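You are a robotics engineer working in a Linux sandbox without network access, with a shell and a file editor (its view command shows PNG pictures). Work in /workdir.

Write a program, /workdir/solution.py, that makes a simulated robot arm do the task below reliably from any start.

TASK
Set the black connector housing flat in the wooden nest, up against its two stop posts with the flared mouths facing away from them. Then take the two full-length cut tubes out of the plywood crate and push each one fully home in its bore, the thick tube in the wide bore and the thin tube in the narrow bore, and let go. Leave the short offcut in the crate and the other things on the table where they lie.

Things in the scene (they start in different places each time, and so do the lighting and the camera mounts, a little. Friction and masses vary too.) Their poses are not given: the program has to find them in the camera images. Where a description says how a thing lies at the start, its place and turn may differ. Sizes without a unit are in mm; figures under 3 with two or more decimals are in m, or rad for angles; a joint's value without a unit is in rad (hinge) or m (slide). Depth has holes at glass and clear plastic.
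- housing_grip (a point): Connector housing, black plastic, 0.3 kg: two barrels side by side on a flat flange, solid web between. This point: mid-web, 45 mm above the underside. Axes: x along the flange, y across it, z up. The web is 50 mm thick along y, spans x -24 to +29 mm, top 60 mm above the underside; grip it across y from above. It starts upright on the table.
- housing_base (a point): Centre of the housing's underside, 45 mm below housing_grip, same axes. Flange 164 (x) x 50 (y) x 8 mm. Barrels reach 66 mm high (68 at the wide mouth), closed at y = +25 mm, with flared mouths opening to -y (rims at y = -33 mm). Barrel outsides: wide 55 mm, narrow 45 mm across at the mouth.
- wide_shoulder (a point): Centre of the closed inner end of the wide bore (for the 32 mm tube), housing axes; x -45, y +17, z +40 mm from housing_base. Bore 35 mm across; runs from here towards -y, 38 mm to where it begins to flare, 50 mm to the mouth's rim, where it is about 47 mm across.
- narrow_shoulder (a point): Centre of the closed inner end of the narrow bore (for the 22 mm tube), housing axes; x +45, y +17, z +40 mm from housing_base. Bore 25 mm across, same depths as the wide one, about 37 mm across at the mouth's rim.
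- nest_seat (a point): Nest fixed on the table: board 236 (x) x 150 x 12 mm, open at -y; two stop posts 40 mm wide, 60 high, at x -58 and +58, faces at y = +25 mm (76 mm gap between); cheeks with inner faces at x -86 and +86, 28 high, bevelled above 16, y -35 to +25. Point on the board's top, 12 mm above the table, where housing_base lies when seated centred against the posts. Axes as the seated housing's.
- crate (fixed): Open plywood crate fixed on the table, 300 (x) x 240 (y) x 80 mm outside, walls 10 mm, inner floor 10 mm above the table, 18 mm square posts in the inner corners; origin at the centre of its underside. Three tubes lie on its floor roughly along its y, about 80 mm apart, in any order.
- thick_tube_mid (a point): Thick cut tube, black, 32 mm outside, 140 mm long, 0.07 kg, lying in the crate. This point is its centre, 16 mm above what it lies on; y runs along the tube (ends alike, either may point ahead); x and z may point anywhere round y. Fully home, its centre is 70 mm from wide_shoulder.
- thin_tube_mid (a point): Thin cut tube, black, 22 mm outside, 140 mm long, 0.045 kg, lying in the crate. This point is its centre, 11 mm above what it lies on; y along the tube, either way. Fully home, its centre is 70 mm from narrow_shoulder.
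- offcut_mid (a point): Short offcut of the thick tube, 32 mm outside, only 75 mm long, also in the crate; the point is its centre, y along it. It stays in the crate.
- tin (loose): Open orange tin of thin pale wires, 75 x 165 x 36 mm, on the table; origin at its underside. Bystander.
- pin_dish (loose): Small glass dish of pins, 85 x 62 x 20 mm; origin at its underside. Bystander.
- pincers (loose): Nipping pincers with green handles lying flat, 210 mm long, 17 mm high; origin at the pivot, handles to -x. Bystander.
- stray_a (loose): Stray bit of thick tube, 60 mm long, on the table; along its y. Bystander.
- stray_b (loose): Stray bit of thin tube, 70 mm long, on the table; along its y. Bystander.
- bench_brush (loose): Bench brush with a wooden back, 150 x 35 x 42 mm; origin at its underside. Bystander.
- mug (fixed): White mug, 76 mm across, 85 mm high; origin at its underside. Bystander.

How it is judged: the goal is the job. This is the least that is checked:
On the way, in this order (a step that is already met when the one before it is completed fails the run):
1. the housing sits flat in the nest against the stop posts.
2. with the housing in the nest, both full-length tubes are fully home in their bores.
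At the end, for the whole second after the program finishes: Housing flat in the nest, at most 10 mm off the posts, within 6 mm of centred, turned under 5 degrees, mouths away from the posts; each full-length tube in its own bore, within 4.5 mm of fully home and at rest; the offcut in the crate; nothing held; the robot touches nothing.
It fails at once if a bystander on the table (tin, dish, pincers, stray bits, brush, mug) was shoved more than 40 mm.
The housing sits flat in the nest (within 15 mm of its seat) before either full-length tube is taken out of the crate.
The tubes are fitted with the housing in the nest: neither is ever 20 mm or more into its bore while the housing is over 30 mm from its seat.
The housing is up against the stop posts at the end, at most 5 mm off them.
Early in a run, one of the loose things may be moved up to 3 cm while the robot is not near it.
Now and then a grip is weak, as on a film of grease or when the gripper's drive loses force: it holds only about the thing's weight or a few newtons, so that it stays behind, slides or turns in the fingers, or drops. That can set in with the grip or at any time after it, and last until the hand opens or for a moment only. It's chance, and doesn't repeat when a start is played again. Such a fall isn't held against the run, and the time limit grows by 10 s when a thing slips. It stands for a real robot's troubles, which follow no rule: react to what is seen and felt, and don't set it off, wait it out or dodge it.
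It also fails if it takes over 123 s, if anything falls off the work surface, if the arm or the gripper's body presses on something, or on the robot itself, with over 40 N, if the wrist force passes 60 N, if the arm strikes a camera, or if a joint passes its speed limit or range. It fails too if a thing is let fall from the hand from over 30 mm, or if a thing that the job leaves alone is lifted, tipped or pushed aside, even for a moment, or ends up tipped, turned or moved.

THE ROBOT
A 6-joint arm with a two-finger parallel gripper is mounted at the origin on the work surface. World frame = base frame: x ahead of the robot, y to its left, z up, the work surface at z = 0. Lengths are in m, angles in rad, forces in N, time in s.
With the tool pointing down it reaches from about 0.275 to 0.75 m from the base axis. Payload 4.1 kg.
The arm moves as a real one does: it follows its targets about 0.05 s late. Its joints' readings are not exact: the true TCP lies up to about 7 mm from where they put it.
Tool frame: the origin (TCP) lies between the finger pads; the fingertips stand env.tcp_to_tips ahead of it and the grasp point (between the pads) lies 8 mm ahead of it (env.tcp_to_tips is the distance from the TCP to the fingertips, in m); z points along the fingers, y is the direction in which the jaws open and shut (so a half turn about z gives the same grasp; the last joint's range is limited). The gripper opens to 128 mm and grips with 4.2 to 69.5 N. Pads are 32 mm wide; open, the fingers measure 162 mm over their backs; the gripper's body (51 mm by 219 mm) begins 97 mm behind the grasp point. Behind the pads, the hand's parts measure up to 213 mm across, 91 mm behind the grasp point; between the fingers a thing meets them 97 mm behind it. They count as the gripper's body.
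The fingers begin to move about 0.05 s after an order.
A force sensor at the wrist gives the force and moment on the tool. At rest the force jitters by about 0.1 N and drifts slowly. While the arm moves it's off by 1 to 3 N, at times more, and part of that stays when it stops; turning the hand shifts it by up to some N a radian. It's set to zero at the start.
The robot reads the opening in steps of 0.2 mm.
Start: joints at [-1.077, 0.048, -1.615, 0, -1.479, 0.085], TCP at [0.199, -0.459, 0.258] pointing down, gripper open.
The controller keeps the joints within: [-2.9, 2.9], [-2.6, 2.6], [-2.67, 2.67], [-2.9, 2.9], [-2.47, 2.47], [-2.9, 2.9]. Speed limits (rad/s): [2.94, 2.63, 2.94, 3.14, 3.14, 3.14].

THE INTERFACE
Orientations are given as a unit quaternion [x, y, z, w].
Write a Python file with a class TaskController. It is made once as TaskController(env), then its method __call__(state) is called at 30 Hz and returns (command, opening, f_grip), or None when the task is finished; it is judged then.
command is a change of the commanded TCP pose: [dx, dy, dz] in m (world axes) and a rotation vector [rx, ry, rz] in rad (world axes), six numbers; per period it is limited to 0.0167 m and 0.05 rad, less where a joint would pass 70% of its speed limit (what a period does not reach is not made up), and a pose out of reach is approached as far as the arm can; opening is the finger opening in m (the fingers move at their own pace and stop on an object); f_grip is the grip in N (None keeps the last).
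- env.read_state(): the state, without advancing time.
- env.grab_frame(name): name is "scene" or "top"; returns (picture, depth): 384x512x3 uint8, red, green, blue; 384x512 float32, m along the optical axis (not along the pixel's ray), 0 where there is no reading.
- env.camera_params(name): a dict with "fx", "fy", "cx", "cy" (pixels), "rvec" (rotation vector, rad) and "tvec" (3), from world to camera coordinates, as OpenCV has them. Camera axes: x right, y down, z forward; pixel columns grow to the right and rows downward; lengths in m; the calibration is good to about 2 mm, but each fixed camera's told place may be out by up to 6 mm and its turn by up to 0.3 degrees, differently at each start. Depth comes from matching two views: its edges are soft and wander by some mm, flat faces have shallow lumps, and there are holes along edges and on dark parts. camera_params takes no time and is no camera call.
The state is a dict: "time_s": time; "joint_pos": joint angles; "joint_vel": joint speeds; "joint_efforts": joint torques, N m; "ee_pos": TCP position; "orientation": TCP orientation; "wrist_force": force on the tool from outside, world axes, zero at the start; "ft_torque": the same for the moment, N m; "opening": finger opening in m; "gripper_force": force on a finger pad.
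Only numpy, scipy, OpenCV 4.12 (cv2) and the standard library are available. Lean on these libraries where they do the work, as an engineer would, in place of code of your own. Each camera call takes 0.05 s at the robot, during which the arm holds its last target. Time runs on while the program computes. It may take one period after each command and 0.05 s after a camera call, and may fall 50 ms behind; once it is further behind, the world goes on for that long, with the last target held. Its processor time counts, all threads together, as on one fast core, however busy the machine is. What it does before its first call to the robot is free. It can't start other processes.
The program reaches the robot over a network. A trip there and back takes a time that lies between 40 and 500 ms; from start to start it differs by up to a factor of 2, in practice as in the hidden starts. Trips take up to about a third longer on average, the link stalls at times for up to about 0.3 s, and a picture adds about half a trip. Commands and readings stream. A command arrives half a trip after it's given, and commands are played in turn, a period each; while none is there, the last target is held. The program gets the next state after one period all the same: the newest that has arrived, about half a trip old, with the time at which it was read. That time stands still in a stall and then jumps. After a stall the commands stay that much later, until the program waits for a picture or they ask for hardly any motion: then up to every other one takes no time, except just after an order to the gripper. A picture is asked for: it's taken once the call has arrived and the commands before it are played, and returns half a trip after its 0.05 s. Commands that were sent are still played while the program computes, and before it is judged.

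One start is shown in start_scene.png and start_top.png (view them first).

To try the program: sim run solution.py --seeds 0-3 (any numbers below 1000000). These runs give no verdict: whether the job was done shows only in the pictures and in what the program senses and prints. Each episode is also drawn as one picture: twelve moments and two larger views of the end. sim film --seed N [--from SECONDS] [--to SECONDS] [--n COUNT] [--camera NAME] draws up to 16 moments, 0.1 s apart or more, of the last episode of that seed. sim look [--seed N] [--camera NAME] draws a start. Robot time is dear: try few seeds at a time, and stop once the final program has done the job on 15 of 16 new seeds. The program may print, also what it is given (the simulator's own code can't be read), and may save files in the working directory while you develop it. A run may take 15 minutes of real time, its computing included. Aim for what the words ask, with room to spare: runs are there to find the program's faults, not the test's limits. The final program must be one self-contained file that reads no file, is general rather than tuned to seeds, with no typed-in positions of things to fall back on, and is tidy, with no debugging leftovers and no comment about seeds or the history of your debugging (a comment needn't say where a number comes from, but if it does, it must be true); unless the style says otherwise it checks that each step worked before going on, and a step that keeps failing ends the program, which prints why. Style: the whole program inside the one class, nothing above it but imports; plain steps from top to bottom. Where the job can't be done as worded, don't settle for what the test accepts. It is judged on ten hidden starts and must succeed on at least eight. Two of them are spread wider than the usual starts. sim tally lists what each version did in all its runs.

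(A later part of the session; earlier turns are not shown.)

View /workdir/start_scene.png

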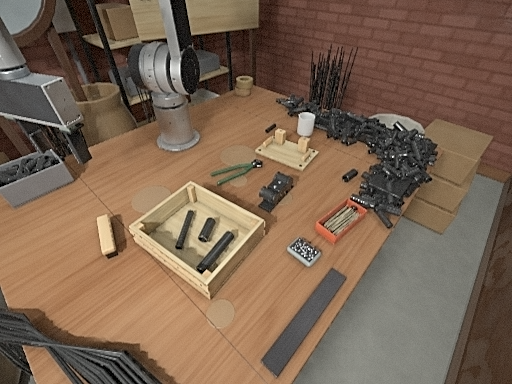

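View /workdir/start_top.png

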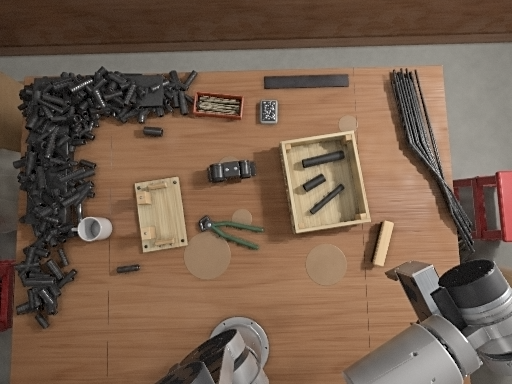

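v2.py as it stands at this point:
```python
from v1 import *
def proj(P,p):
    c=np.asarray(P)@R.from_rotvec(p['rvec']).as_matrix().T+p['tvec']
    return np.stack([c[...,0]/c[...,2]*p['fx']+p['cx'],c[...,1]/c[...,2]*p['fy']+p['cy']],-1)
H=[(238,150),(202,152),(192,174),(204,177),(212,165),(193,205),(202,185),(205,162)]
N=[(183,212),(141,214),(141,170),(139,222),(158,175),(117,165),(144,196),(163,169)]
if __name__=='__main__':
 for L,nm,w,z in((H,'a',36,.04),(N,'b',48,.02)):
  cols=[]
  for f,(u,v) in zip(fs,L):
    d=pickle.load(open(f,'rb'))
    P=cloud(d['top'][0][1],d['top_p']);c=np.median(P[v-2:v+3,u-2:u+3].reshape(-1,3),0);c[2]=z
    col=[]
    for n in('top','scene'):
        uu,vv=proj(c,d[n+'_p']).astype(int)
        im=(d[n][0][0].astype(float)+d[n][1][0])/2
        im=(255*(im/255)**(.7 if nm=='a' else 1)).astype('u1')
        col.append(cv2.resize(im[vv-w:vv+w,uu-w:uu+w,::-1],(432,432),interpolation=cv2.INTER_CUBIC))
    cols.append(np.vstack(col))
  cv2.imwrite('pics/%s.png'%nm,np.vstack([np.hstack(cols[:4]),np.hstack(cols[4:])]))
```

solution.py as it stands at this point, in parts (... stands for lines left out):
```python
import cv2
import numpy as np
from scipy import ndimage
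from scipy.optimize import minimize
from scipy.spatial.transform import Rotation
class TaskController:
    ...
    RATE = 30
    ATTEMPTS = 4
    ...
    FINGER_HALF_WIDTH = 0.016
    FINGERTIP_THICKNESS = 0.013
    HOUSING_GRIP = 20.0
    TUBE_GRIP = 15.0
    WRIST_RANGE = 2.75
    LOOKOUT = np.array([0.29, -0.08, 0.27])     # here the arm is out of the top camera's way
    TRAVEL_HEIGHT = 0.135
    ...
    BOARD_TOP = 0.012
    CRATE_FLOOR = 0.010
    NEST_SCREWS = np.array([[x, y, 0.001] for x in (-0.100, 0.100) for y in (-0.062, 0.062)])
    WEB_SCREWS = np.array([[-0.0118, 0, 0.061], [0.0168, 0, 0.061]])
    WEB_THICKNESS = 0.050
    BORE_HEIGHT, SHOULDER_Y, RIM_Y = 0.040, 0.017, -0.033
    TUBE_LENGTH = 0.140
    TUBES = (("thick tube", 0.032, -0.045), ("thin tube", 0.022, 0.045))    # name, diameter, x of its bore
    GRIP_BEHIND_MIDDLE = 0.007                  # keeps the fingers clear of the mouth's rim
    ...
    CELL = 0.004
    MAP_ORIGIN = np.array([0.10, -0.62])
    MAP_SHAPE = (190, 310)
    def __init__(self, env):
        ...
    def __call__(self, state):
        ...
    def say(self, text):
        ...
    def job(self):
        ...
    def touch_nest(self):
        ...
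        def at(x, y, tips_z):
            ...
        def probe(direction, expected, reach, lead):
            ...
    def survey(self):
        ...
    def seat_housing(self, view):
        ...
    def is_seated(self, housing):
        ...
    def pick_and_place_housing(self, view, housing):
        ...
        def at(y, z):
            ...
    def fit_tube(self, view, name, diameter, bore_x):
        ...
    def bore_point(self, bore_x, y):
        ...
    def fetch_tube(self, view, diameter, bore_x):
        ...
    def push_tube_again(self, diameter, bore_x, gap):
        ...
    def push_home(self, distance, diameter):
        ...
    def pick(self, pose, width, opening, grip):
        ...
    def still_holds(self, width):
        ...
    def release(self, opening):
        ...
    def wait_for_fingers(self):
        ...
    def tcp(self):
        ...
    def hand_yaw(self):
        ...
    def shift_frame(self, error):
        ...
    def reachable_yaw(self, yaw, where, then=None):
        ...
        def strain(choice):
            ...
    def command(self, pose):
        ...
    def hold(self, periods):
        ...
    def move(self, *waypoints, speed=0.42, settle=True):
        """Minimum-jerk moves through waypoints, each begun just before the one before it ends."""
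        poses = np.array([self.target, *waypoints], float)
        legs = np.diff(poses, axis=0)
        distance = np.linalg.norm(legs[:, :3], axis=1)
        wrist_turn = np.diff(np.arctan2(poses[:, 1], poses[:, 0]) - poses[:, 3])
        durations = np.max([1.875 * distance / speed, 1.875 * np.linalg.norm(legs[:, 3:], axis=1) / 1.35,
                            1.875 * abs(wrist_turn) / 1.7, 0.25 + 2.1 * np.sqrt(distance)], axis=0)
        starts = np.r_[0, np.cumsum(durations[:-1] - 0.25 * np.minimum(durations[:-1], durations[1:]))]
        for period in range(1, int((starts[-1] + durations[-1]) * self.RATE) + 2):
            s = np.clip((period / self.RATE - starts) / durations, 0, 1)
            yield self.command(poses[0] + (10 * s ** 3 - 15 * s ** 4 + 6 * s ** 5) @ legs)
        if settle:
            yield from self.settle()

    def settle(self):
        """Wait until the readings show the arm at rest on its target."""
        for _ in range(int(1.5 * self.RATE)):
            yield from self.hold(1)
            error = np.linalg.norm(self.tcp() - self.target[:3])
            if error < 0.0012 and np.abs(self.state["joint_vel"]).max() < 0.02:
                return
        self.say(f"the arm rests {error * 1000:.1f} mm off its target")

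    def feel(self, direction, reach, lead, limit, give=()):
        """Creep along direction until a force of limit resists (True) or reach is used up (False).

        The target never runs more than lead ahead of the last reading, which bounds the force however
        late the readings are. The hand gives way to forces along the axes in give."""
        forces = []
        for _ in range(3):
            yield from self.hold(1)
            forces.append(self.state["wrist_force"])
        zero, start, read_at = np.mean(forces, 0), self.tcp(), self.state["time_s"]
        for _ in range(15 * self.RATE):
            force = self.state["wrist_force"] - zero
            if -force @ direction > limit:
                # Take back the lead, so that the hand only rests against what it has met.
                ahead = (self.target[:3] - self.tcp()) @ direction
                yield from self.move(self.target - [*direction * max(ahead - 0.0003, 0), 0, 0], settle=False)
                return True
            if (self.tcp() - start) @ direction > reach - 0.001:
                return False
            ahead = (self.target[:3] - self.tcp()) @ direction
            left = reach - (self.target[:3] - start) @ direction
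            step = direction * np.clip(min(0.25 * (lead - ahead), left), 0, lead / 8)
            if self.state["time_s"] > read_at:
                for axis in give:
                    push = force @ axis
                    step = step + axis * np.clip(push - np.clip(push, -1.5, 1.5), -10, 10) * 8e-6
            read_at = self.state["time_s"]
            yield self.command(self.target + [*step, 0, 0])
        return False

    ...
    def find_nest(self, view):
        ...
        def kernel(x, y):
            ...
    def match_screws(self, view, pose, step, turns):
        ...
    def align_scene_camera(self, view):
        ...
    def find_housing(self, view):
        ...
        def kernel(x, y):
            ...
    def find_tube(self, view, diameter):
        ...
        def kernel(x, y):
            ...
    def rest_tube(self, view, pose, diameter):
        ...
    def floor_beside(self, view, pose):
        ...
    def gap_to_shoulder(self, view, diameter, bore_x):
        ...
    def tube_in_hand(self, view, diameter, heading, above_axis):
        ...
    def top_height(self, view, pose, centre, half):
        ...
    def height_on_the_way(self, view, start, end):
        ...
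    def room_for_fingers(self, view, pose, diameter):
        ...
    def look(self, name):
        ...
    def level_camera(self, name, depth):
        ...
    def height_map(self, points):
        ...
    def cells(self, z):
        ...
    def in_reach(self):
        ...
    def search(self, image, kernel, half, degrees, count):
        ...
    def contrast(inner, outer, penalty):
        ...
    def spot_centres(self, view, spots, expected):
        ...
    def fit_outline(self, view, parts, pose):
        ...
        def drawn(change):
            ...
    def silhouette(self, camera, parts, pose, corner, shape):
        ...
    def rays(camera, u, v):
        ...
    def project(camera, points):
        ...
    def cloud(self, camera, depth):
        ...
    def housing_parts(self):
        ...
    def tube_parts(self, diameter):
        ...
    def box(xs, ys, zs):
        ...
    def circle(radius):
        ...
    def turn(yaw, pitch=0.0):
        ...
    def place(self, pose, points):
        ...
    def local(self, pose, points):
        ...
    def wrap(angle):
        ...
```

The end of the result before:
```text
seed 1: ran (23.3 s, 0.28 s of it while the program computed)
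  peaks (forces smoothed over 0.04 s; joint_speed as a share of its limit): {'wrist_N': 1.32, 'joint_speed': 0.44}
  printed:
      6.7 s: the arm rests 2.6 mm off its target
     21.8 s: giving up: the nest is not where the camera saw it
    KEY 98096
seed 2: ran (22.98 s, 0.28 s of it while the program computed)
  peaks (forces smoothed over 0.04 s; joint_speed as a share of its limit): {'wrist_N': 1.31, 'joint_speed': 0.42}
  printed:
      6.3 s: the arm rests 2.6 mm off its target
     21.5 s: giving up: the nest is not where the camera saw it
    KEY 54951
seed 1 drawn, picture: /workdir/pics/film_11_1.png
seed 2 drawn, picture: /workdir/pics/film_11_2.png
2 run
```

```bash
cd /workdir; cat > lg.py <<'E'
import pickle,numpy as np,sys
np.set_printoptions(precision=1,suppress=True,linewidth=220,floatmode='fixed')
d=pickle.load(open('data/run_%s.pkl'%sys.argv[1],'rb'));t0,t1,k=float(sys.argv[2]),float(sys.argv[3]),int(sys.argv[4])
from scipy.spatial.transform import Rotation as R
n=d['nest'];A=R.from_euler('z',n[3]).as_matrix()
for i,(st,p,e,tag,c) in enumerate(d['log']):
    if t0<=st['time_s']<=t1 and i%k==0: print(i,'%.2f'%st['time_s'],tag[-28:],(p[:3]-n[:3])@A*1e3,(st['ee_pos']-e-p[:3])@A*1e3,st['wrist_force']@A,'%.1f %.1f v%.3f'%(st['opening']*1e3,st['gripper_force'],abs(st['joint_vel']).max()))
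E
python3 lg.py 54951 4 9 3
```

```text
96 4.04 touch_nest/move [  4.0  35.0 138.7] [-2.3 -6.2 11.2] [ 0.9  0.7 -0.3] 0.4 0.0 v0.120
99 4.16 touch_nest/move [  4.0  35.0 123.6] [-0.7 -2.0 25.8] [-0.8  0.9  0.3] 0.4 0.0 v0.052
102 4.27 touch_nest/move [  4.0  35.0 103.1] [ 0.6 -0.0 44.8] [0.3 0.8 0.7] 0.4 0.0 v0.111
105 4.36 touch_nest/move [ 4.0 35.0 80.3] [ 1.9  1.0 61.9] [-0.5  0.6  1.1] 0.4 0.0 v0.249
108 4.43 touch_nest/move [ 4.0 35.0 58.9] [ 2.0  1.1 72.9] [-0.2  0.7  1.1] 0.4 0.0 v0.351
111 4.56 touch_nest/move [ 4.0 35.0 42.2] [ 0.7  0.2 63.3] [ 0.5  1.1 -0.0] 0.4 0.0 v0.475
114 4.65 touch_nest/move [ 4.0 35.0 32.4] [-0.3 -0.5 50.9] [0.0 0.1 0.8] 0.4 0.0 v0.488
117 4.76 touch_nest/move [ 4.0 35.0 29.2] [-1.4 -1.4 29.1] [ 0.4  0.9 -0.2] 0.4 0.0 v0.420
120 4.86 touch_nest/move/settle/hold [ 4.0 35.0 29.0] [-2.4 -2.1 10.9] [ 0.5  0.7 -1.6] 0.4 0.0 v0.291
123 4.97 touch_nest/move/settle/hold [ 4.0 35.0 29.0] [-2.7 -2.3 -0.4] [-0.7  0.3 -1.2] 0.4 0.0 v0.123
126 5.05 touch_nest/move/settle/hold [ 4.0 35.0 29.0] [-1.8 -1.6 -2.3] [-0.5  0.7 -0.9] 0.4 0.0 v0.028
129 5.15 touch_nest/move/settle/hold [ 4.0 35.0 29.0] [-0.3 -0.4 -0.4] [-0.4  0.3 -0.2] 0.4 0.0 v0.042
132 5.27 touch_nest/move/settle/hold [ 4.0 35.0 29.0] [1.1 0.7 1.9] [0.1 0.7 0.2] 0.4 0.0 v0.016
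135 5.36 touch_nest/move/settle/hold [ 4.0 35.0 29.0] [1.2 0.8 2.2] [-0.2  0.7 -0.1] 0.4 0.0 v0.002
138 5.46 touch_nest/move/settle/hold [ 4.0 35.0 29.0] [1.2 0.8 2.2] [-0.1  0.8 -0.1] 0.4 0.0 v0.000
141 5.57 touch_nest/move/settle/hold [ 4.0 35.0 29.0] [1.2 0.8 2.2] [-0.1  0.7 -0.1] 0.4 0.0 v0.001
144 5.66 touch_nest/move/settle/hold [ 4.0 35.0 29.0] [1.2 0.8 2.2] [-0.2  0.7  0.1] 0.4 0.0 v0.001
147 5.76 touch_nest/move/settle/hold [ 4.0 35.0 29.0] [1.2 0.8 2.2] [-0.2  0.8  0.0] 0.4 0.0 v0.002
150 5.87 touch_nest/move/settle/hold [ 4.0 35.0 29.0] [1.2 0.9 2.2] [-0.3  0.7 -0.0] 0.4 0.0 v0.002
153 5.97 touch_nest/move/settle/hold [ 4.0 35.0 29.0] [1.2 0.8 2.2] [-0.3  0.6 -0.0] 0.4 0.0 v0.001
156 6.03 touch_nest/move/settle/hold [ 4.0 35.0 29.0] [1.2 0.9 2.2] [-0.3  0.8  0.0] 0.4 0.0 v0.001
159 6.16 touch_nest/move/settle/hold [ 4.0 35.0 29.0] [1.2 0.9 2.2] [-0.3  0.8  0.0] 0.4 0.0 v0.001
162 6.26 touch_nest/move/settle/hold [ 4.0 35.0 29.0] [1.2 0.9 2.2] [-0.1  0.6  0.1] 0.4 0.0 v0.001
165 6.35 touch_nest/probe/feel/hold [ 4.0 35.0 29.0] [1.2 0.8 2.2] [-0.3  0.8  0.1] 0.4 0.0 v0.001
168 6.44 touch_nest/probe/feel [ 4.0 35.0 29.0] [1.2 0.9 2.2] [-0.3  0.7  0.1] 0.4 0.0 v0.002
171 6.57 touch_nest/probe/feel [ 4.0 35.0 29.0] [1.2 0.9 2.2] [-0.3  0.8 -0.0] 0.4 0.0 v0.001
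174 6.66 touch_nest/probe/feel [ 4.0 35.0 29.0] [1.2 0.8 2.2] [-0.2  0.6  0.1] 0.4 0.0 v0.002
177 6.76 touch_nest/probe/feel [ 4.0 35.0 29.0] [1.2 0.8 2.2] [-0.2  0.6 -0.1] 0.4 0.0 v0.001
180 6.85 touch_nest/probe/feel [ 4.0 35.0 29.0] [1.2 0.8 2.2] [-0.2  0.5  0.1] 0.4 0.0 v0.001
183 6.95 touch_nest/probe/feel [ 4.0 35.0 29.0] [1.2 0.8 2.2] [-0.2  0.7 -0.2] 0.4 0.0 v0.001
186 7.07 touch_nest/probe/feel [ 4.0 35.0 29.0] [1.2 0.8 2.2] [-0.1  0.6  0.0] 0.4 0.0 v0.001
189 7.16 touch_nest/probe/feel [ 4.0 35.0 29.0] [1.2 0.9 2.2] [-0.4  0.6 -0.1] 0.4 0.0 v0.001
192 7.25 touch_nest/probe/feel [ 4.0 35.0 29.0] [1.2 0.9 2.2] [-0.4  0.7 -0.2] 0.4 0.0 v0.002
195 7.37 touch_nest/probe/feel [ 4.0 35.0 29.0] [1.2 0.9 2.2] [-0.3  0.7  0.1] 0.4 0.0 v0.001
198 7.46 touch_nest/probe/feel [ 4.0 35.0 29.0] [1.2 0.9 2.2] [-0.2  0.9  0.1] 0.4 0.0 v0.001
201 7.56 touch_nest/probe/feel [ 4.0 35.0 29.0] [1.2 0.8 2.2] [-0.3  0.6  0.1] 0.4 0.0 v0.002
204 7.65 touch_nest/probe/feel [ 4.0 35.0 29.0] [1.2 0.8 2.2] [-0.3  0.6 -0.0] 0.4 0.0 v0.001
207 7.75 touch_nest/probe/feel [ 4.0 35.0 29.0] [1.2 0.8 2.2] [-0.4  0.7 -0.1] 0.4 0.0 v0.001
210 7.86 touch_nest/probe/feel [ 4.0 35.0 29.0] [1.2 0.9 2.2] [-0.3  0.6  0.1] 0.4 0.0 v0.001
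213 7.96 touch_nest/probe/feel [ 4.0 35.0 29.0] [1.2 0.8 2.2] [-0.1  0.7  0.0] 0.4 0.0 v0.002
216 8.03 touch_nest/probe/feel [ 4.0 35.0 29.0] [1.2 0.8 2.2] [-0.2  0.7  0.2] 0.4 0.0 v0.002
219 8.14 touch_nest/probe/feel [ 4.0 35.0 29.0] [1.2 0.9 2.2] [-0.3  0.8  0.0] 0.4 0.0 v0.001
222 8.27 touch_nest/probe/feel [ 4.0 35.0 29.0] [1.2 0.9 2.2] [-0.3  0.9  0.0] 0.4 0.0 v0.002
225 8.34 touch_nest/probe/feel [ 4.0 35.0 29.0] [1.2 0.9 2.2] [-0.3  0.7 -0.0] 0.4 0.0 v0.001
228 8.46 touch_nest/probe/feel [ 4.0 35.0 29.0] [1.2 0.9 2.2] [-0.2  0.8 -0.1] 0.4 0.0 v0.001
231 8.56 touch_nest/probe/feel [ 4.0 35.0 29.0] [1.2 0.9 2.2] [-0.2  0.6 -0.0] 0.4 0.0 v0.002
234 8.63 touch_nest/probe/feel [ 4.0 35.0 29.0] [1.2 0.9 2.2] [-0.3  0.6  0.0] 0.4 0.0 v0.001
237 8.76 touch_nest/probe/feel [ 4.0 35.0 29.0] [1.2 0.8 2.2] [-0.3  0.7 -0.0] 0.4 0.0 v0.003
240 8.85 touch_nest/probe/feel [ 4.0 35.0 29.0] [1.2 0.9 2.2] [-0.2  0.8 -0.1] 0.4 0.0 v0.001
243 8.94 touch_nest/probe/feel [ 4.0 35.0 29.0] [1.2 0.9 2.2] [-0.2  0.7  0.0] 0.4 0.0 v0.002
```

```bash
cd /workdir; cat solution.py devtail.py > dev.py; cat >> dev.py <<'E'
    def job(s):
        s.target = np.array([*s.tcp(), s.hand_yaw(), 0.0]); s.nest=s.find_nest(s.look('top'))
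        yield from s.move([.45,.1,.25,0,0],settle=False)
        for mode in range(4):
            for p in ([.45,.1,.14,0,0],[.45,.25,.25,0,0]):
                yield from s.move(p,settle=False,speed=.42 if mode<3 else .13)
                out=[];p=np.array(p)
                for i in range(40):
                    d=[0,.00003*(-1)**i,.0002*np.sin(i*np.pi/3),0][mode]
                    yield s.command(p+[d,d,d,0,0])
                    if i>=8 and i%4==0: out.append(str(np.round((s.tcp()-p[:3])*1e3,1)))
                print(mode,*out)
E
sim run dev.py --seeds 2
```

```text
seed 2: ran (27.67 s, 0.27 s of it while the program computed)
  peaks (forces smoothed over 0.04 s; joint_speed as a share of its limit): {'wrist_N': 1.63, 'joint_speed': 0.39}
  printed:
    0 [ 0.  -0.1 -0.2] [1.1 0.3 1.5] [1.1 0.4 1.6] [1.1 0.4 1.6] [1.1 0.4 1.6] [1.1 0.4 1.6] [1.1 0.4 1.6] [1.1 0.4 1.6]
    0 [-0.6  0.  -0.5] [-0.9 -1.  -0.8] [-0.8 -1.1 -0.7] [-0.8 -1.1 -0.7] [-0.8 -1.1 -0.8] [-0.8 -1.1 -0.7] [-0.8 -1.1 -0.8] [-0.8 -1.1 -0.8]
    1 [ 0.3 -0.1  0.3] [0.6 0.5 0.6] [0.6 0.8 0.7] [0.6 0.8 0.7] [0.6 0.8 0.7] [0.6 0.8 0.7] [0.6 0.8 0.7] [0.6 0.8 0.7]
    1 [-0.2  0.9 -0. ] [-0.9 -0.9 -0.9] [-0.8 -1.  -0.8] [-0.8 -1.  -0.8] [-0.8 -1.  -0.8] [-0.8 -1.  -0.8] [-0.8 -1.  -0.8] [-0.8 -1.  -0.8]
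    2 [ 0.3 -0.   0.3] [0.7 0.8 0.7] [0.5 0.7 0.5] [-0.   0.6 -0. ] [-0.1  0.4 -0.1] [-0.   0.3 -0.1] [-0.1  0.  -0.1] [-0.  -0.  -0.1]
    2 [-0.6  0.1 -0.5] [-0.9 -0.9 -0.8] [-0.6 -0.8 -0.3] [-0.2 -0.6  0.1] [ 0.1 -0.4  0.3] [ 0.2 -0.3  0.2] [-0.1 -0.3 -0.1] [-0.1 -0.2 -0.1]
    3 [0.2 0.1 0.4] [0.2 0.1 0.4] [0.1 0.1 0.2] [0.1 0.1 0.1] [0.  0.1 0. ] [ 0. -0.  0.] [ 0.  -0.1  0. ] [ 0.  -0.1  0. ]
    3 [-0.1 -0.2 -0.1] [-0.1 -0.2 -0.1] [-0.1 -0.2 -0. ] [-0.1 -0.   0.1] [-0.1 -0.   0. ] [-0.1 -0.  -0. ] [-0.1 -0.  -0. ] [-0.1 -0.  -0. ]
    KEY 54951
seed 2 drawn, picture: /workdir/pics/film_12_2.png
1 run
```

```bash
cd /workdir; python3 - <<'E'
s=open('solution.py').read()
s=s.replace("0.25 + 2.1 * np.sqrt","0.22 + 2.6 * np.sqrt")
a=s.index("    def settle");b=s.index("    def feel")
s=s[:a]+'''    def settle(self):
        """Wait until the readings show the arm at rest; friction may stop it a little off its target."""
        for _ in range(int(1.5 * self.RATE)):
            yield from self.hold(1)
            error = np.linalg.norm(self.tcp() - self.target[:3])
            if error < 0.003 and np.abs(self.state["joint_vel"]).max() < 0.015:
                return
        self.say(f"the arm rests {error * 1000:.1f} mm off its target")

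'''+s[b:]
s=s.replace('''            step = direction * np.clip(min(0.25 * (lead - ahead), left), 0, lead / 8)
            if self.state["time_s"] > read_at:
''','''            fresh = self.state["time_s"] > read_at
            step = direction * np.clip(min(0.25 * (lead - ahead), left), 0.00006 * fresh, lead / 8)
            if fresh:
''')
open('solution.py','w').write(s)
E
cat solution.py devtail.py > dev.py; sim run dev.py --seeds 1-2
```

```text
seed 1: ran (75.71 s, 1.51 s of it while the program computed)
  peaks (forces smoothed over 0.04 s; joint_speed as a share of its limit): {'wrist_N': 23.16, 'joint_speed': 0.53}
  printed:
     16.1 s: touched the nest; the arm reads [ 3.7 -1.1  2.3] mm off the camera
     18.9 s: housing is 223.4, -224.9, -12.0 mm and -65.8 deg off its seat
     23.4 s: gripped 49.9 mm with 20.0 N
     30.6 s: housing down at [-0.  -7.1  0.1]
     33.1 s: housing back at [-0.1  3.8  0.9]
     33.7 s: housing set down
     36.6 s: housing is -3.5, -1.6, -0.0 mm and -0.0 deg off its seat
     36.6 s: tube at [ 0.351 -0.259  0.026  1.684  0.   ], [np.float64(0.16), np.float64(0.47), np.float64(0.13)]
     41.6 s: gripped 31.6 mm with 15.0 N
     51.4 s: push stopped [-0.5  4.4 -1. ] mm from the expected place
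     55.4 s: housing is -3.5, -1.5, -0.0 mm and 0.3 deg off its seat
     55.4 s: end top -0.0114 rough -0.1250 end -0.1250
     55.4 s: thick tube is 2.0 mm from home
     55.4 s: tube at [ 0.512 -0.222  0.021  1.712  0.   ], [np.float64(0.51), np.float64(0.53), np.float64(0.15)]
     60.3 s: gripped 21.7 mm with 15.0 N
     69.7 s: push stopped [0.7 4.5 1.1] mm from the expected place
     73.6 s: housing is -3.7, -1.4, -0.0 mm and 0.1 deg off its seat
     73.6 s: end top -0.0148 rough -0.1210 end -0.1245
     73.6 s: thin tube is 1.5 mm from home
     73.6 s: done
    KEY 98096
seed 2: ran (113.23 s, 1.07 s of it while the program computed)
  peaks (forces smoothed over 0.04 s; joint_speed as a share of its limit): {'wrist_N': 31.97, 'joint_speed': 0.42}
  printed:
     16.2 s: touched the nest; the arm reads [1.4 0.8 2.1] mm off the camera
     19.2 s: housing is 235.1, -166.0, -12.0 mm and -114.2 deg off its seat
     23.6 s: gripped 49.9 mm with 20.3 N
     31.2 s: the arm rests 3.1 mm off its target
     38.2 s: housing down at [ 2.3 -7.  -4. ]
     41.1 s: housing back at [ 2.3  3.5 -3.2]
     41.7 s: housing set down
     47.0 s: housing is 0.9, -1.5, 7.8 mm and -1.9 deg off its seat
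     51.4 s: gripped 49.9 mm with 19.9 N
     62.2 s: housing down at [ 3.2 -7.  -3.7]
     65.0 s: housing back at [ 3.2  3.4 -3. ]
     65.6 s: housing set down
     68.4 s: housing is 0.9, -1.5, 7.8 mm and -2.0 deg off its seat
     72.8 s: gripped 49.9 mm with 20.0 N
     83.7 s: housing down at [ 3.  -6.6 -3.9]
     86.2 s: housing back at [ 2.9  3.5 -3.2]
     86.9 s: housing set down
     89.6 s: housing is 0.8, -1.8, 8.1 mm and -1.7 deg off its seat
     94.1 s: gripped 49.9 mm with 19.9 N
    105.4 s: housing down at [ 2.9 -6.7 -4. ]
    107.9 s: housing back at [ 2.8  3.4 -3.3]
    108.5 s: housing set down
    111.2 s: housing is 0.7, -1.7, 6.9 mm and -1.6 deg off its seat
    111.2 s: giving up: the housing would not go into the nest
    KEY 54951
seed 1 drawn, picture: /workdir/pics/film_14_1.png
seed 2 drawn, picture: /workdir/pics/film_14_2.png
2 run
```

View /workdir/pics/film_14_1.png

```bash
cd /workdir; python3 lg.py 54951 22 42 6; cat > fr.py <<'E'
import pickle,numpy as np,sys,cv2
from scipy.spatial.transform import Rotation as R
d=pickle.load(open('data/run_%s.pkl'%sys.argv[1],'rb'));ims=[]
for n,f,st,tg,e in d['frames']:
    p=d['params'][n];c=d['nest'][:3]+[0,-.05,.05];c=R.from_rotvec(p['rvec']).apply(c)+p['tvec'];u,v=int(c[0]/c[2]*p['fx']+p['cx']),int(c[1]/c[2]*p['fy']+p['cy'])
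    w=50;im=cv2.resize(f[0][v-w:v+w,u-w:u+w,::-1],(400,400),interpolation=cv2.INTER_CUBIC);cv2.putText(im,'%.1f'%st['time_s'],(5,20),0,.7,(255,255,255),2);ims.append(im)
ims=ims[2:18];ims+=[ims[0]*0]*(-len(ims)%4)
cv2.imwrite('pics/%s.png'%sys.argv[2],np.vstack([np.hstack(ims[i:i+4]) for i in range(0,len(ims),4)]))
E
python3 fr.py 54951 a; python3 fr.py 98096 b
```

View /workdir/pics/a.png

View /workdir/pics/b.png

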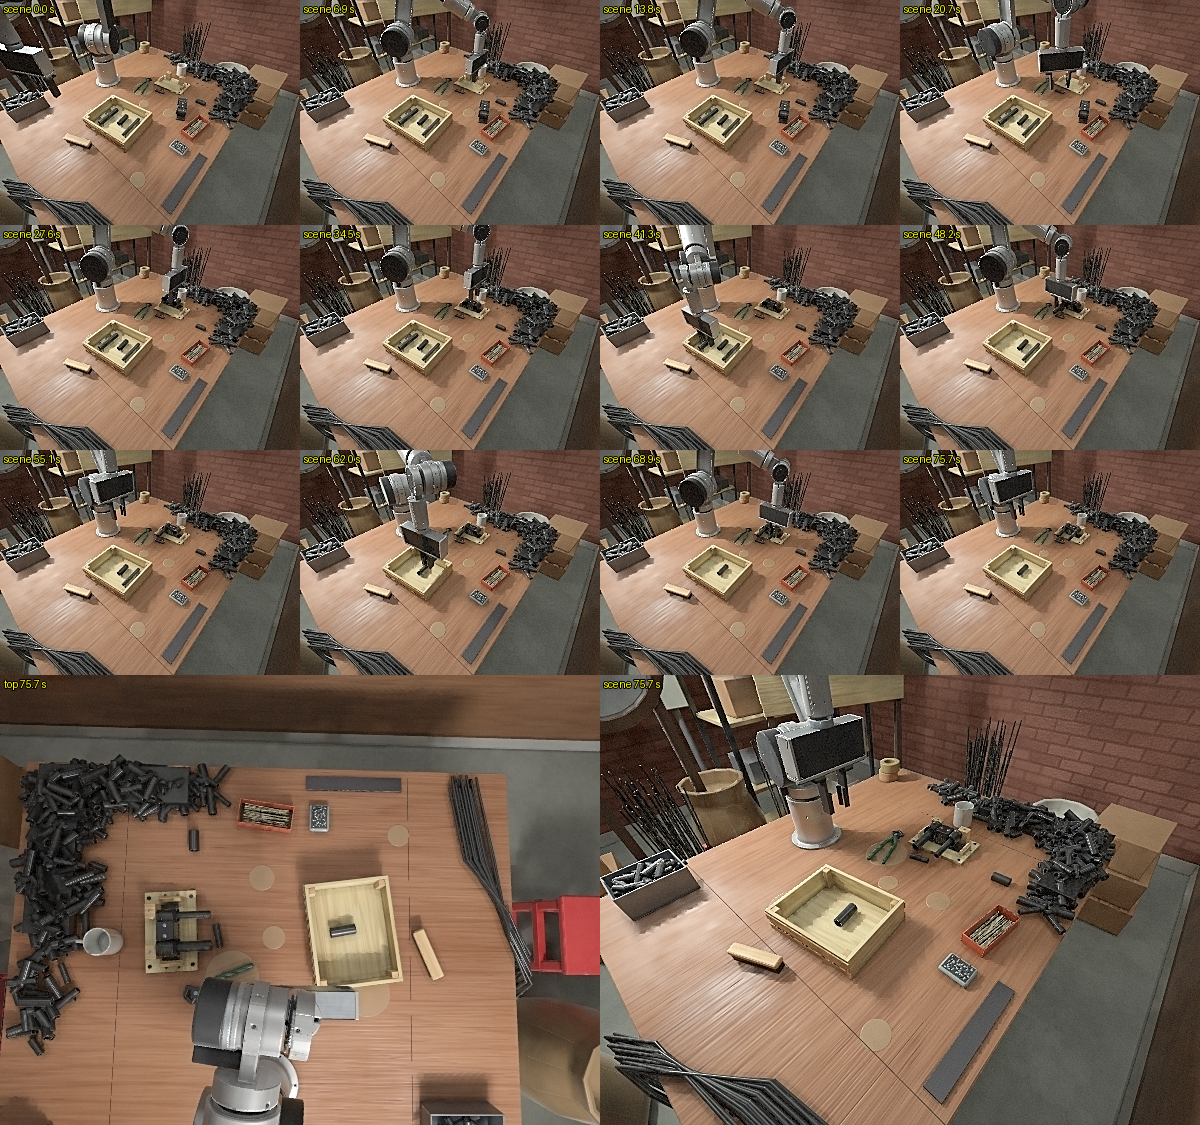

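```text
624 22.15 _and_place_housing/pick/move [ 234.1 -168.3   80.2] [-1.5  0.1  5.2] [-1.2  0.8  0.6] 76.0 0.0 v0.121
630 22.37 _and_place_housing/pick/move [ 234.1 -168.3   68.3] [-1.2 -0.2 10.6] [-0.7  0.7  0.0] 76.0 0.0 v0.017
636 22.56 _and_place_housing/pick/move [ 234.1 -168.3   49.4] [ 1.8  0.2 30.1] [-0.6  0.8  0.9] 76.0 0.0 v0.106
642 22.77 _and_place_housing/pick/move [ 234.1 -168.3   41.1] [ 0.3  0.0 17.5] [-1.4  0.6  0.4] 76.0 0.0 v0.174
648 22.97 ousing/pick/move/settle/hold [ 234.1 -168.3   41.0] [-1.9 -0.3 -0.7] [-1.5  0.8 -1.1] 76.0 0.0 v0.071
654 23.18 g/pick/wait_for_fingers/hold [ 234.1 -168.3   41.0] [-0.6 -0.1 -0.9] [-0.9  1.0  0.0] 76.0 0.0 v0.022
660 23.36 g/pick/wait_for_fingers/hold [ 234.1 -168.3   41.0] [0.4 0.0 0.8] [-0.9  1.2  0.1] 75.2 0.0 v0.001
666 23.57 g/pick/wait_for_fingers/hold [ 234.1 -168.3   41.0] [0.4 0.1 0.8] [-1.7  1.4  1.3] 49.9 20.3 v0.001
672 23.74 /pick_and_place_housing/move [ 234.1 -168.3   42.8] [ 0.4  0.1 -1.0] [-1.8  1.6  1.2] 49.9 20.3 v0.001
678 23.96 /pick_and_place_housing/move [ 234.1 -168.3   58.6] [  0.4   0.1 -16.7] [-1.6  1.5  1.1] 49.9 20.3 v0.001
684 24.17 /pick_and_place_housing/move [ 234.1 -168.3   82.1] [ -1.3  -0.2 -35.6] [-0.9  1.4 -3.7] 49.9 20.3 v0.147
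690 24.38 /pick_and_place_housing/move [ 234.1 -168.3   94.4] [  0.3   0.0 -22.3] [-1.0  0.6 -2.6] 49.9 20.3 v0.217
696 24.57 ace_housing/move/settle/hold [ 234.1 -168.3   95.0] [ 1.6  0.2 -1.7] [-0.6  0.6 -1.7] 49.9 20.3 v0.117
702 24.77 /pick_and_place_housing/move [ 234.1 -168.3   95.0] [0.6 0.0 1.1] [-0.9  1.0 -2.4] 49.9 20.3 v0.010
708 24.98 /pick_and_place_housing/move [ 232.3 -167.3   95.0] [ 1.4 -1.0 -0.6] [-0.8  0.9 -2.4] 49.9 20.3 v0.002
714 25.06 /pick_and_place_housing/move [ 225.6 -163.8   95.0] [ 8.1 -4.6 -0.7] [-0.7  0.8 -2.3] 49.9 20.3 v0.002
720 25.37 /pick_and_place_housing/move [ 212.3 -156.7   95.0] [ 19.6 -11.2  -0.6] [-0.9  0.8 -2.4] 49.9 20.3 v0.139
726 25.57 /pick_and_place_housing/move [ 192.2 -146.0   95.0] [ 33.1 -17.9  -0.6] [-0.8  0.4 -2.1] 49.9 20.3 v0.379
732 25.77 /pick_and_place_housing/move [ 166.4 -132.3   95.0] [ 46.1 -24.8  -0.4] [-0.1  0.4 -2.3] 49.9 20.3 v0.625
738 25.98 /pick_and_place_housing/move [ 136.7 -116.4   95.0] [ 54.8 -29.5  -0.4] [-0.5 -0.3 -3.2] 49.9 20.3 v0.867
744 26.18 /pick_and_place_housing/move [105.4 -99.8  95.0] [ 59.8 -32.4  -0.2] [-1.5  0.3 -3.5] 49.9 20.3 v1.035
750 26.38 /pick_and_place_housing/move [ 75.3 -83.7  95.0] [ 60.0 -32.5  -0.1] [-1.0  0.7 -2.9] 49.9 20.3 v1.117
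756 26.54 /pick_and_place_housing/move [ 48.6 -69.5  95.0] [ 60.5 -32.9   0.0] [-1.4 -0.3 -2.6] 49.9 20.3 v1.110
762 26.75 /pick_and_place_housing/move [ 27.4 -58.2  95.0] [ 49.9 -27.2   0.2] [-1.3 -0.2 -2.0] 49.9 20.3 v1.013
768 26.97 /pick_and_place_housing/move [ 12.8 -50.5  95.0] [ 35.2 -19.3   0.3] [-2.3 -0.8 -3.1] 49.9 20.3 v0.824
774 27.18 /pick_and_place_housing/move [  5.0 -46.4  95.0] [ 20.9 -11.6   0.4] [-1.3 -0.1 -2.7] 49.9 20.3 v0.594
780 27.37 /pick_and_place_housing/move [  2.6 -44.6  95.0] [ 9.5 -5.9  0.4] [-2.3  0.8 -2.5] 49.9 20.3 v0.368
786 27.57 /pick_and_place_housing/move [  2.5 -34.0  95.0] [  2.0 -12.4   0.4] [-1.3 -0.6 -2.8] 49.9 20.3 v0.157
792 27.77 /pick_and_place_housing/move [  2.5 -15.4  95.0] [  0.1 -29.5   0.1] [-1.0 -0.5 -2.4] 49.9 20.3 v0.024
798 27.97 /pick_and_place_housing/move [ 2.5 -7.1 95.0] [ -0.1 -28.0   0.2] [-0.8 -0.6 -2.2] 49.9 20.3 v0.175
804 28.17 ace_housing/move/settle/hold [ 2.5 -7.0 95.0] [ 0.5 -7.4 -0.1] [-1.4  0.0 -2.6] 49.9 20.3 v0.164
810 28.36 ace_housing/move/settle/hold [ 2.5 -7.0 95.0] [-0.1  0.9 -0.7] [-1.3  0.2 -2.4] 49.9 20.3 v0.020
816 28.56 /pick_and_place_housing/move [ 2.5 -7.0 95.0] [0.0 0.1 0.1] [-1.1 -0.4 -2.3] 49.9 20.3 v0.014
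822 28.77 /pick_and_place_housing/move [ 2.5 -7.0 92.8] [ 0.2 -0.1  2.6] [-1.2 -0.4 -2.2] 49.9 20.3 v0.002
828 28.96 /pick_and_place_housing/move [ 2.5 -7.0 84.8] [ 0.1 -0.1 10.4] [-1.4 -0.5 -2.0] 49.9 20.3 v0.011
834 29.17 /pick_and_place_housing/move [ 2.5 -7.0 73.2] [ 0.3  0.0 17.3] [-1.4 -0.2 -1.8] 49.9 20.3 v0.091
840 29.38 /pick_and_place_housing/move [ 2.5 -7.0 63.1] [-0.2 -0.3 15.5] [-0.7 -0.2 -1.7] 49.9 20.3 v0.132
846 29.56 /pick_and_place_housing/move [ 2.5 -7.0 58.4] [ 0.7 -0.3  9.4] [ 4.8 -1.5  3.9] 49.9 20.5 v0.128
852 29.77 ace_housing/move/settle/hold [ 2.5 -7.0 58.0] [ 2.3 -0.0  2.7] [ 2.9 -0.4 25.0] 49.9 20.1 v0.029
858 29.97 ace_housing/move/settle/hold [ 2.5 -7.0 58.0] [2.3 0.0 2.0] [-2.6 -1.9 27.0] 49.9 20.1 v0.001
864 30.17 ace_housing/move/settle/hold [ 2.5 -7.0 58.0] [2.3 0.0 2.0] [-2.7 -1.8 27.0] 49.9 20.1 v0.002
870 30.37 ace_housing/move/settle/hold [ 2.5 -7.0 58.0] [2.3 0.0 2.0] [-2.6 -1.8 26.7] 49.9 20.1 v0.002
876 30.55 ace_housing/move/settle/hold [ 2.5 -7.0 58.0] [2.3 0.0 2.0] [-2.6 -1.8 26.8] 49.9 20.1 v0.002
882 30.63 ace_housing/move/settle/hold [ 2.5 -7.0 58.0] [2.3 0.0 2.0] [-2.8 -1.8 26.8] 49.9 20.1 v0.001
888 30.98 ace_housing/move/settle/hold [ 2.5 -7.0 58.0] [2.3 0.0 2.0] [-2.6 -1.8 26.8] 49.9 20.1 v0.002
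894 31.16 ace_housing/move/settle/hold [ 2.5 -7.0 58.0] [2.3 0.0 2.0] [-2.6 -1.8 26.9] 49.9 20.1 v0.001
900 31.37 /pick_and_place_housing/feel [ 2.5 -7.0 57.9] [2.3 0.0 2.1] [-2.6 -1.8 26.9] 49.9 20.1 v0.002
906 31.57 /pick_and_place_housing/feel [ 2.5 -7.0 57.6] [2.3 0.0 2.5] [-2.6 -1.8 26.9] 49.9 20.1 v0.002
912 31.77 /pick_and_place_housing/feel [ 2.5 -7.0 57.2] [2.3 0.0 2.8] [-3.5 -2.2 29.1] 49.9 20.1 v0.002
918 31.96 /pick_and_place_housing/feel [ 2.5 -7.0 56.9] [2.3 0.0 2.9] [-2.7 -2.3 25.8] 49.9 20.1 v0.006
924 32.16 /pick_and_place_housing/feel [ 2.5 -7.0 56.5] [2.3 0.0 2.9] [-2.4 -2.6 26.1] 49.9 20.2 v0.004
930 32.35 /pick_and_place_housing/feel [ 2.5 -7.0 56.1] [2.3 0.0 3.0] [-2.4 -2.9 26.2] 49.9 20.2 v0.004
936 32.57 /pick_and_place_housing/feel [ 2.5 -7.0 55.8] [2.3 0.0 2.9] [-2.3 -3.1 26.2] 49.9 20.3 v0.003
942 32.77 /pick_and_place_housing/feel [ 2.5 -7.0 55.5] [2.3 0.0 2.9] [-2.4 -3.3 26.6] 49.9 20.4 v0.006
948 32.98 /pick_and_place_housing/feel [ 2.5 -7.0 55.1] [2.3 0.0 2.9] [-2.6 -3.1 26.5] 49.9 20.5 v0.004
954 33.17 /pick_and_place_housing/feel [ 2.5 -7.0 54.8] [2.3 0.0 3.0] [-2.5 -3.2 26.7] 49.9 20.5 v0.006
960 33.37 /pick_and_place_housing/feel [ 2.5 -7.0 54.4] [2.3 0.0 2.9] [-2.4 -3.1 26.5] 49.9 20.5 v0.004
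966 33.55 /pick_and_place_housing/feel [ 2.5 -7.0 54.0] [2.3 0.0 3.0] [-2.5 -2.9 26.6] 49.9 20.5 v0.004
972 33.77 /pick_and_place_housing/feel [ 2.5 -7.0 53.7] [2.3 0.0 2.9] [-2.5 -2.9 26.6] 49.9 20.5 v0.006
978 33.96 /pick_and_place_housing/feel [ 2.5 -7.0 53.3] [2.3 0.0 2.9] [-2.5 -3.3 26.5] 49.9 20.5 v0.004
984 34.17 /pick_and_place_housing/feel [ 2.5 -7.0 53.0] [2.3 0.0 2.9] [-2.5 -3.3 26.6] 49.9 20.5 v0.003
990 34.37 /pick_and_place_housing/feel [ 2.5 -7.0 52.6] [2.3 0.0 2.9] [-2.4 -2.9 26.5] 49.9 20.5 v0.004
996 34.47 /pick_and_place_housing/feel [ 2.5 -7.0 52.4] [2.3 0.0 3.0] [-2.2 -3.0 26.4] 49.9 20.5 v0.004
1002 34.76 /pick_and_place_housing/feel [ 2.5 -7.0 52.0] [2.3 0.0 2.9] [-2.7 -2.9 26.3] 49.9 20.5 v0.004
1008 34.97 /pick_and_place_housing/feel [ 2.5 -7.0 51.6] [2.3 0.0 2.9] [-2.6 -3.1 26.4] 49.9 20.5 v0.003
1014 35.17 /pick_and_place_housing/feel [ 2.5 -7.0 51.3] [2.3 0.0 2.9] [-2.6 -3.0 26.3] 49.9 20.5 v0.005
1020 35.38 /pick_and_place_housing/feel [ 2.5 -7.0 50.9] [2.3 0.0 2.9] [-2.5 -2.9 26.5] 49.9 20.5 v0.005
1026 35.57 /pick_and_place_housing/feel [ 2.5 -7.0 50.6] [2.3 0.0 2.9] [-2.6 -3.1 26.3] 49.9 20.5 v0.003
1032 35.77 /pick_and_place_housing/feel [ 2.5 -7.0 50.2] [2.3 0.0 2.9] [-2.2 -2.9 26.3] 49.9 20.5 v0.002
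1038 35.97 /pick_and_place_housing/feel [ 2.5 -7.0 49.8] [2.3 0.0 2.9] [-2.3 -3.0 26.5] 49.9 20.5 v0.004
1044 36.16 /pick_and_place_housing/feel [ 2.5 -7.0 49.5] [2.3 0.0 2.9] [-2.5 -2.8 26.3] 49.9 20.5 v0.005
1050 36.36 /pick_and_place_housing/feel [ 2.5 -7.0 49.1] [2.3 0.0 2.9] [-2.5 -3.1 26.5] 49.9 20.5 v0.004
1056 36.57 /pick_and_place_housing/feel [ 2.5 -7.0 48.8] [2.3 0.0 2.9] [-2.5 -3.1 26.7] 49.9 20.5 v0.005
1062 36.77 /pick_and_place_housing/feel [ 2.5 -7.0 48.4] [2.3 0.0 2.9] [-2.6 -3.0 26.6] 49.9 20.5 v0.004
1068 36.98 /pick_and_place_housing/feel [ 2.5 -7.0 48.0] [2.3 0.0 2.9] [-2.6 -2.9 26.5] 49.9 20.5 v0.004
1074 37.16 /pick_and_place_housing/feel [ 2.5 -7.0 47.7] [2.3 0.0 2.9] [-2.4 -3.2 26.4] 49.9 20.5 v0.006
1080 37.36 /pick_and_place_housing/feel [ 2.5 -7.0 47.4] [2.3 0.0 2.9] [-2.4 -2.7 26.8] 49.9 20.5 v0.002
1086 37.57 /pick_and_place_housing/feel [ 2.5 -7.0 47.0] [2.3 0.0 2.9] [-2.5 -3.1 26.6] 49.9 20.5 v0.004
1092 37.59 /pick_and_place_housing/feel [ 2.5 -7.0 47.0] [2.3 0.0 2.9] [-2.4 -3.1 26.7] 49.9 20.5 v0.005
1098 37.97 /pick_and_place_housing/feel [ 2.5 -7.0 46.6] [2.3 0.0 2.9] [-2.9 -3.0 28.5] 49.9 20.5 v0.001
1104 38.17 /pick_and_place_housing/feel [ 2.5 -7.0 46.2] [2.3 0.0 2.9] [-2.4 -3.1 26.4] 49.9 20.5 v0.004
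1110 38.37 /pick_and_place_housing/move [ 3.3 -7.0 47.5] [1.5 0.0 1.3] [-2.4 -3.0 26.6] 49.9 20.5 v0.004
1116 38.57 /pick_and_place_housing/move [ 4.8 -7.0 49.8] [ 0.0 -0.0 -1.3] [-2.3 -3.1 27.3] 49.9 20.5 v0.002
1122 38.76 ace_housing/move/settle/hold [ 4.8 -7.0 49.8] [ 0.0 -0.1 -0.9] [ 0.0 -0.0 -2.3] 49.9 20.5 v0.041
1128 38.97 /pick_and_place_housing/feel [ 4.8 -6.6 49.8] [-0.2 -0.6 -0.5] [-1.1 -0.2 -2.2] 49.9 20.5 v0.001
1134 39.16 /pick_and_place_housing/feel [ 4.8 -4.8 49.8] [-0.3 -2.5 -0.5] [-0.5 -0.2 -2.3] 49.9 20.5 v0.001
1140 39.37 /pick_and_place_housing/feel [ 4.8 -3.9 49.8] [-0.0 -2.3  0.0] [-1.0 -0.5 -2.2] 49.9 20.5 v0.020
1146 39.57 /pick_and_place_housing/feel [ 4.8 -2.1 49.8] [ 0.2 -2.3  0.2] [-1.4 -0.4 -2.6] 49.9 20.5 v0.007
1152 39.77 /pick_and_place_housing/feel [ 4.8 -0.9 49.8] [-0.1 -2.2 -0.0] [-1.2 -0.3 -2.4] 49.9 20.5 v0.021
1158 39.96 /pick_and_place_housing/feel [ 4.8  0.7 49.8] [ 0.0 -2.3 -0.0] [-1.5 -0.3 -2.1] 49.9 20.5 v0.009
1164 40.15 /pick_and_place_housing/feel [ 4.8  2.0 49.8] [-0.1 -2.3  0.0] [-1.3 -0.7 -2.5] 49.9 20.5 v0.017
1170 40.37 /pick_and_place_housing/feel [ 4.8  3.7 49.8] [-0.0 -2.3 -0.0] [-1.2 -0.4 -2.7] 49.9 20.5 v0.011
1176 40.57 /pick_and_place_housing/feel [ 4.8  5.0 49.8] [-0.1 -2.2  0.0] [-1.5 -0.3 -2.5] 49.9 20.5 v0.014
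1182 40.77 _and_place_housing/feel/move [ 4.8  5.8 49.8] [-0.0 -2.3 -0.0] [ 0.9 -7.4 -1.6] 49.9 20.5 v0.009
1188 40.96 _and_place_housing/feel/move [ 4.8  3.9 49.8] [-0.0 -0.4 -0.0] [  1.8 -14.6   0.6] 49.9 20.5 v0.013
1194 41.17 elease/wait_for_fingers/hold [ 4.8  3.7 49.8] [-0.0 -0.3 -0.0] [ 0.7 -7.5 -0.7] 49.9 20.5 v0.017
1200 41.37 elease/wait_for_fingers/hold [ 4.8  3.7 49.8] [-0.1 -0.3 -0.1] [-0.8 -2.3 -0.9] 50.1 0.9 v0.026
1206 41.58 elease/wait_for_fingers/hold [ 4.8  3.7 49.8] [-0.1  0.6  0.1] [-1.0 -0.4 -0.1] 71.2 0.0 v0.002
1212 41.76 seat_housing/survey/move [ 4.8  3.7 50.6] [-0.2  0.4 -0.7] [-1.3 -0.3 -0.0] 72.0 0.0 v0.004
1218 41.97 seat_housing/survey/move [ 4.8  3.7 64.2] [ -0.2   0.2 -14.5] [-1.3 -0.2 -0.2] 72.0 0.0 v0.002
```

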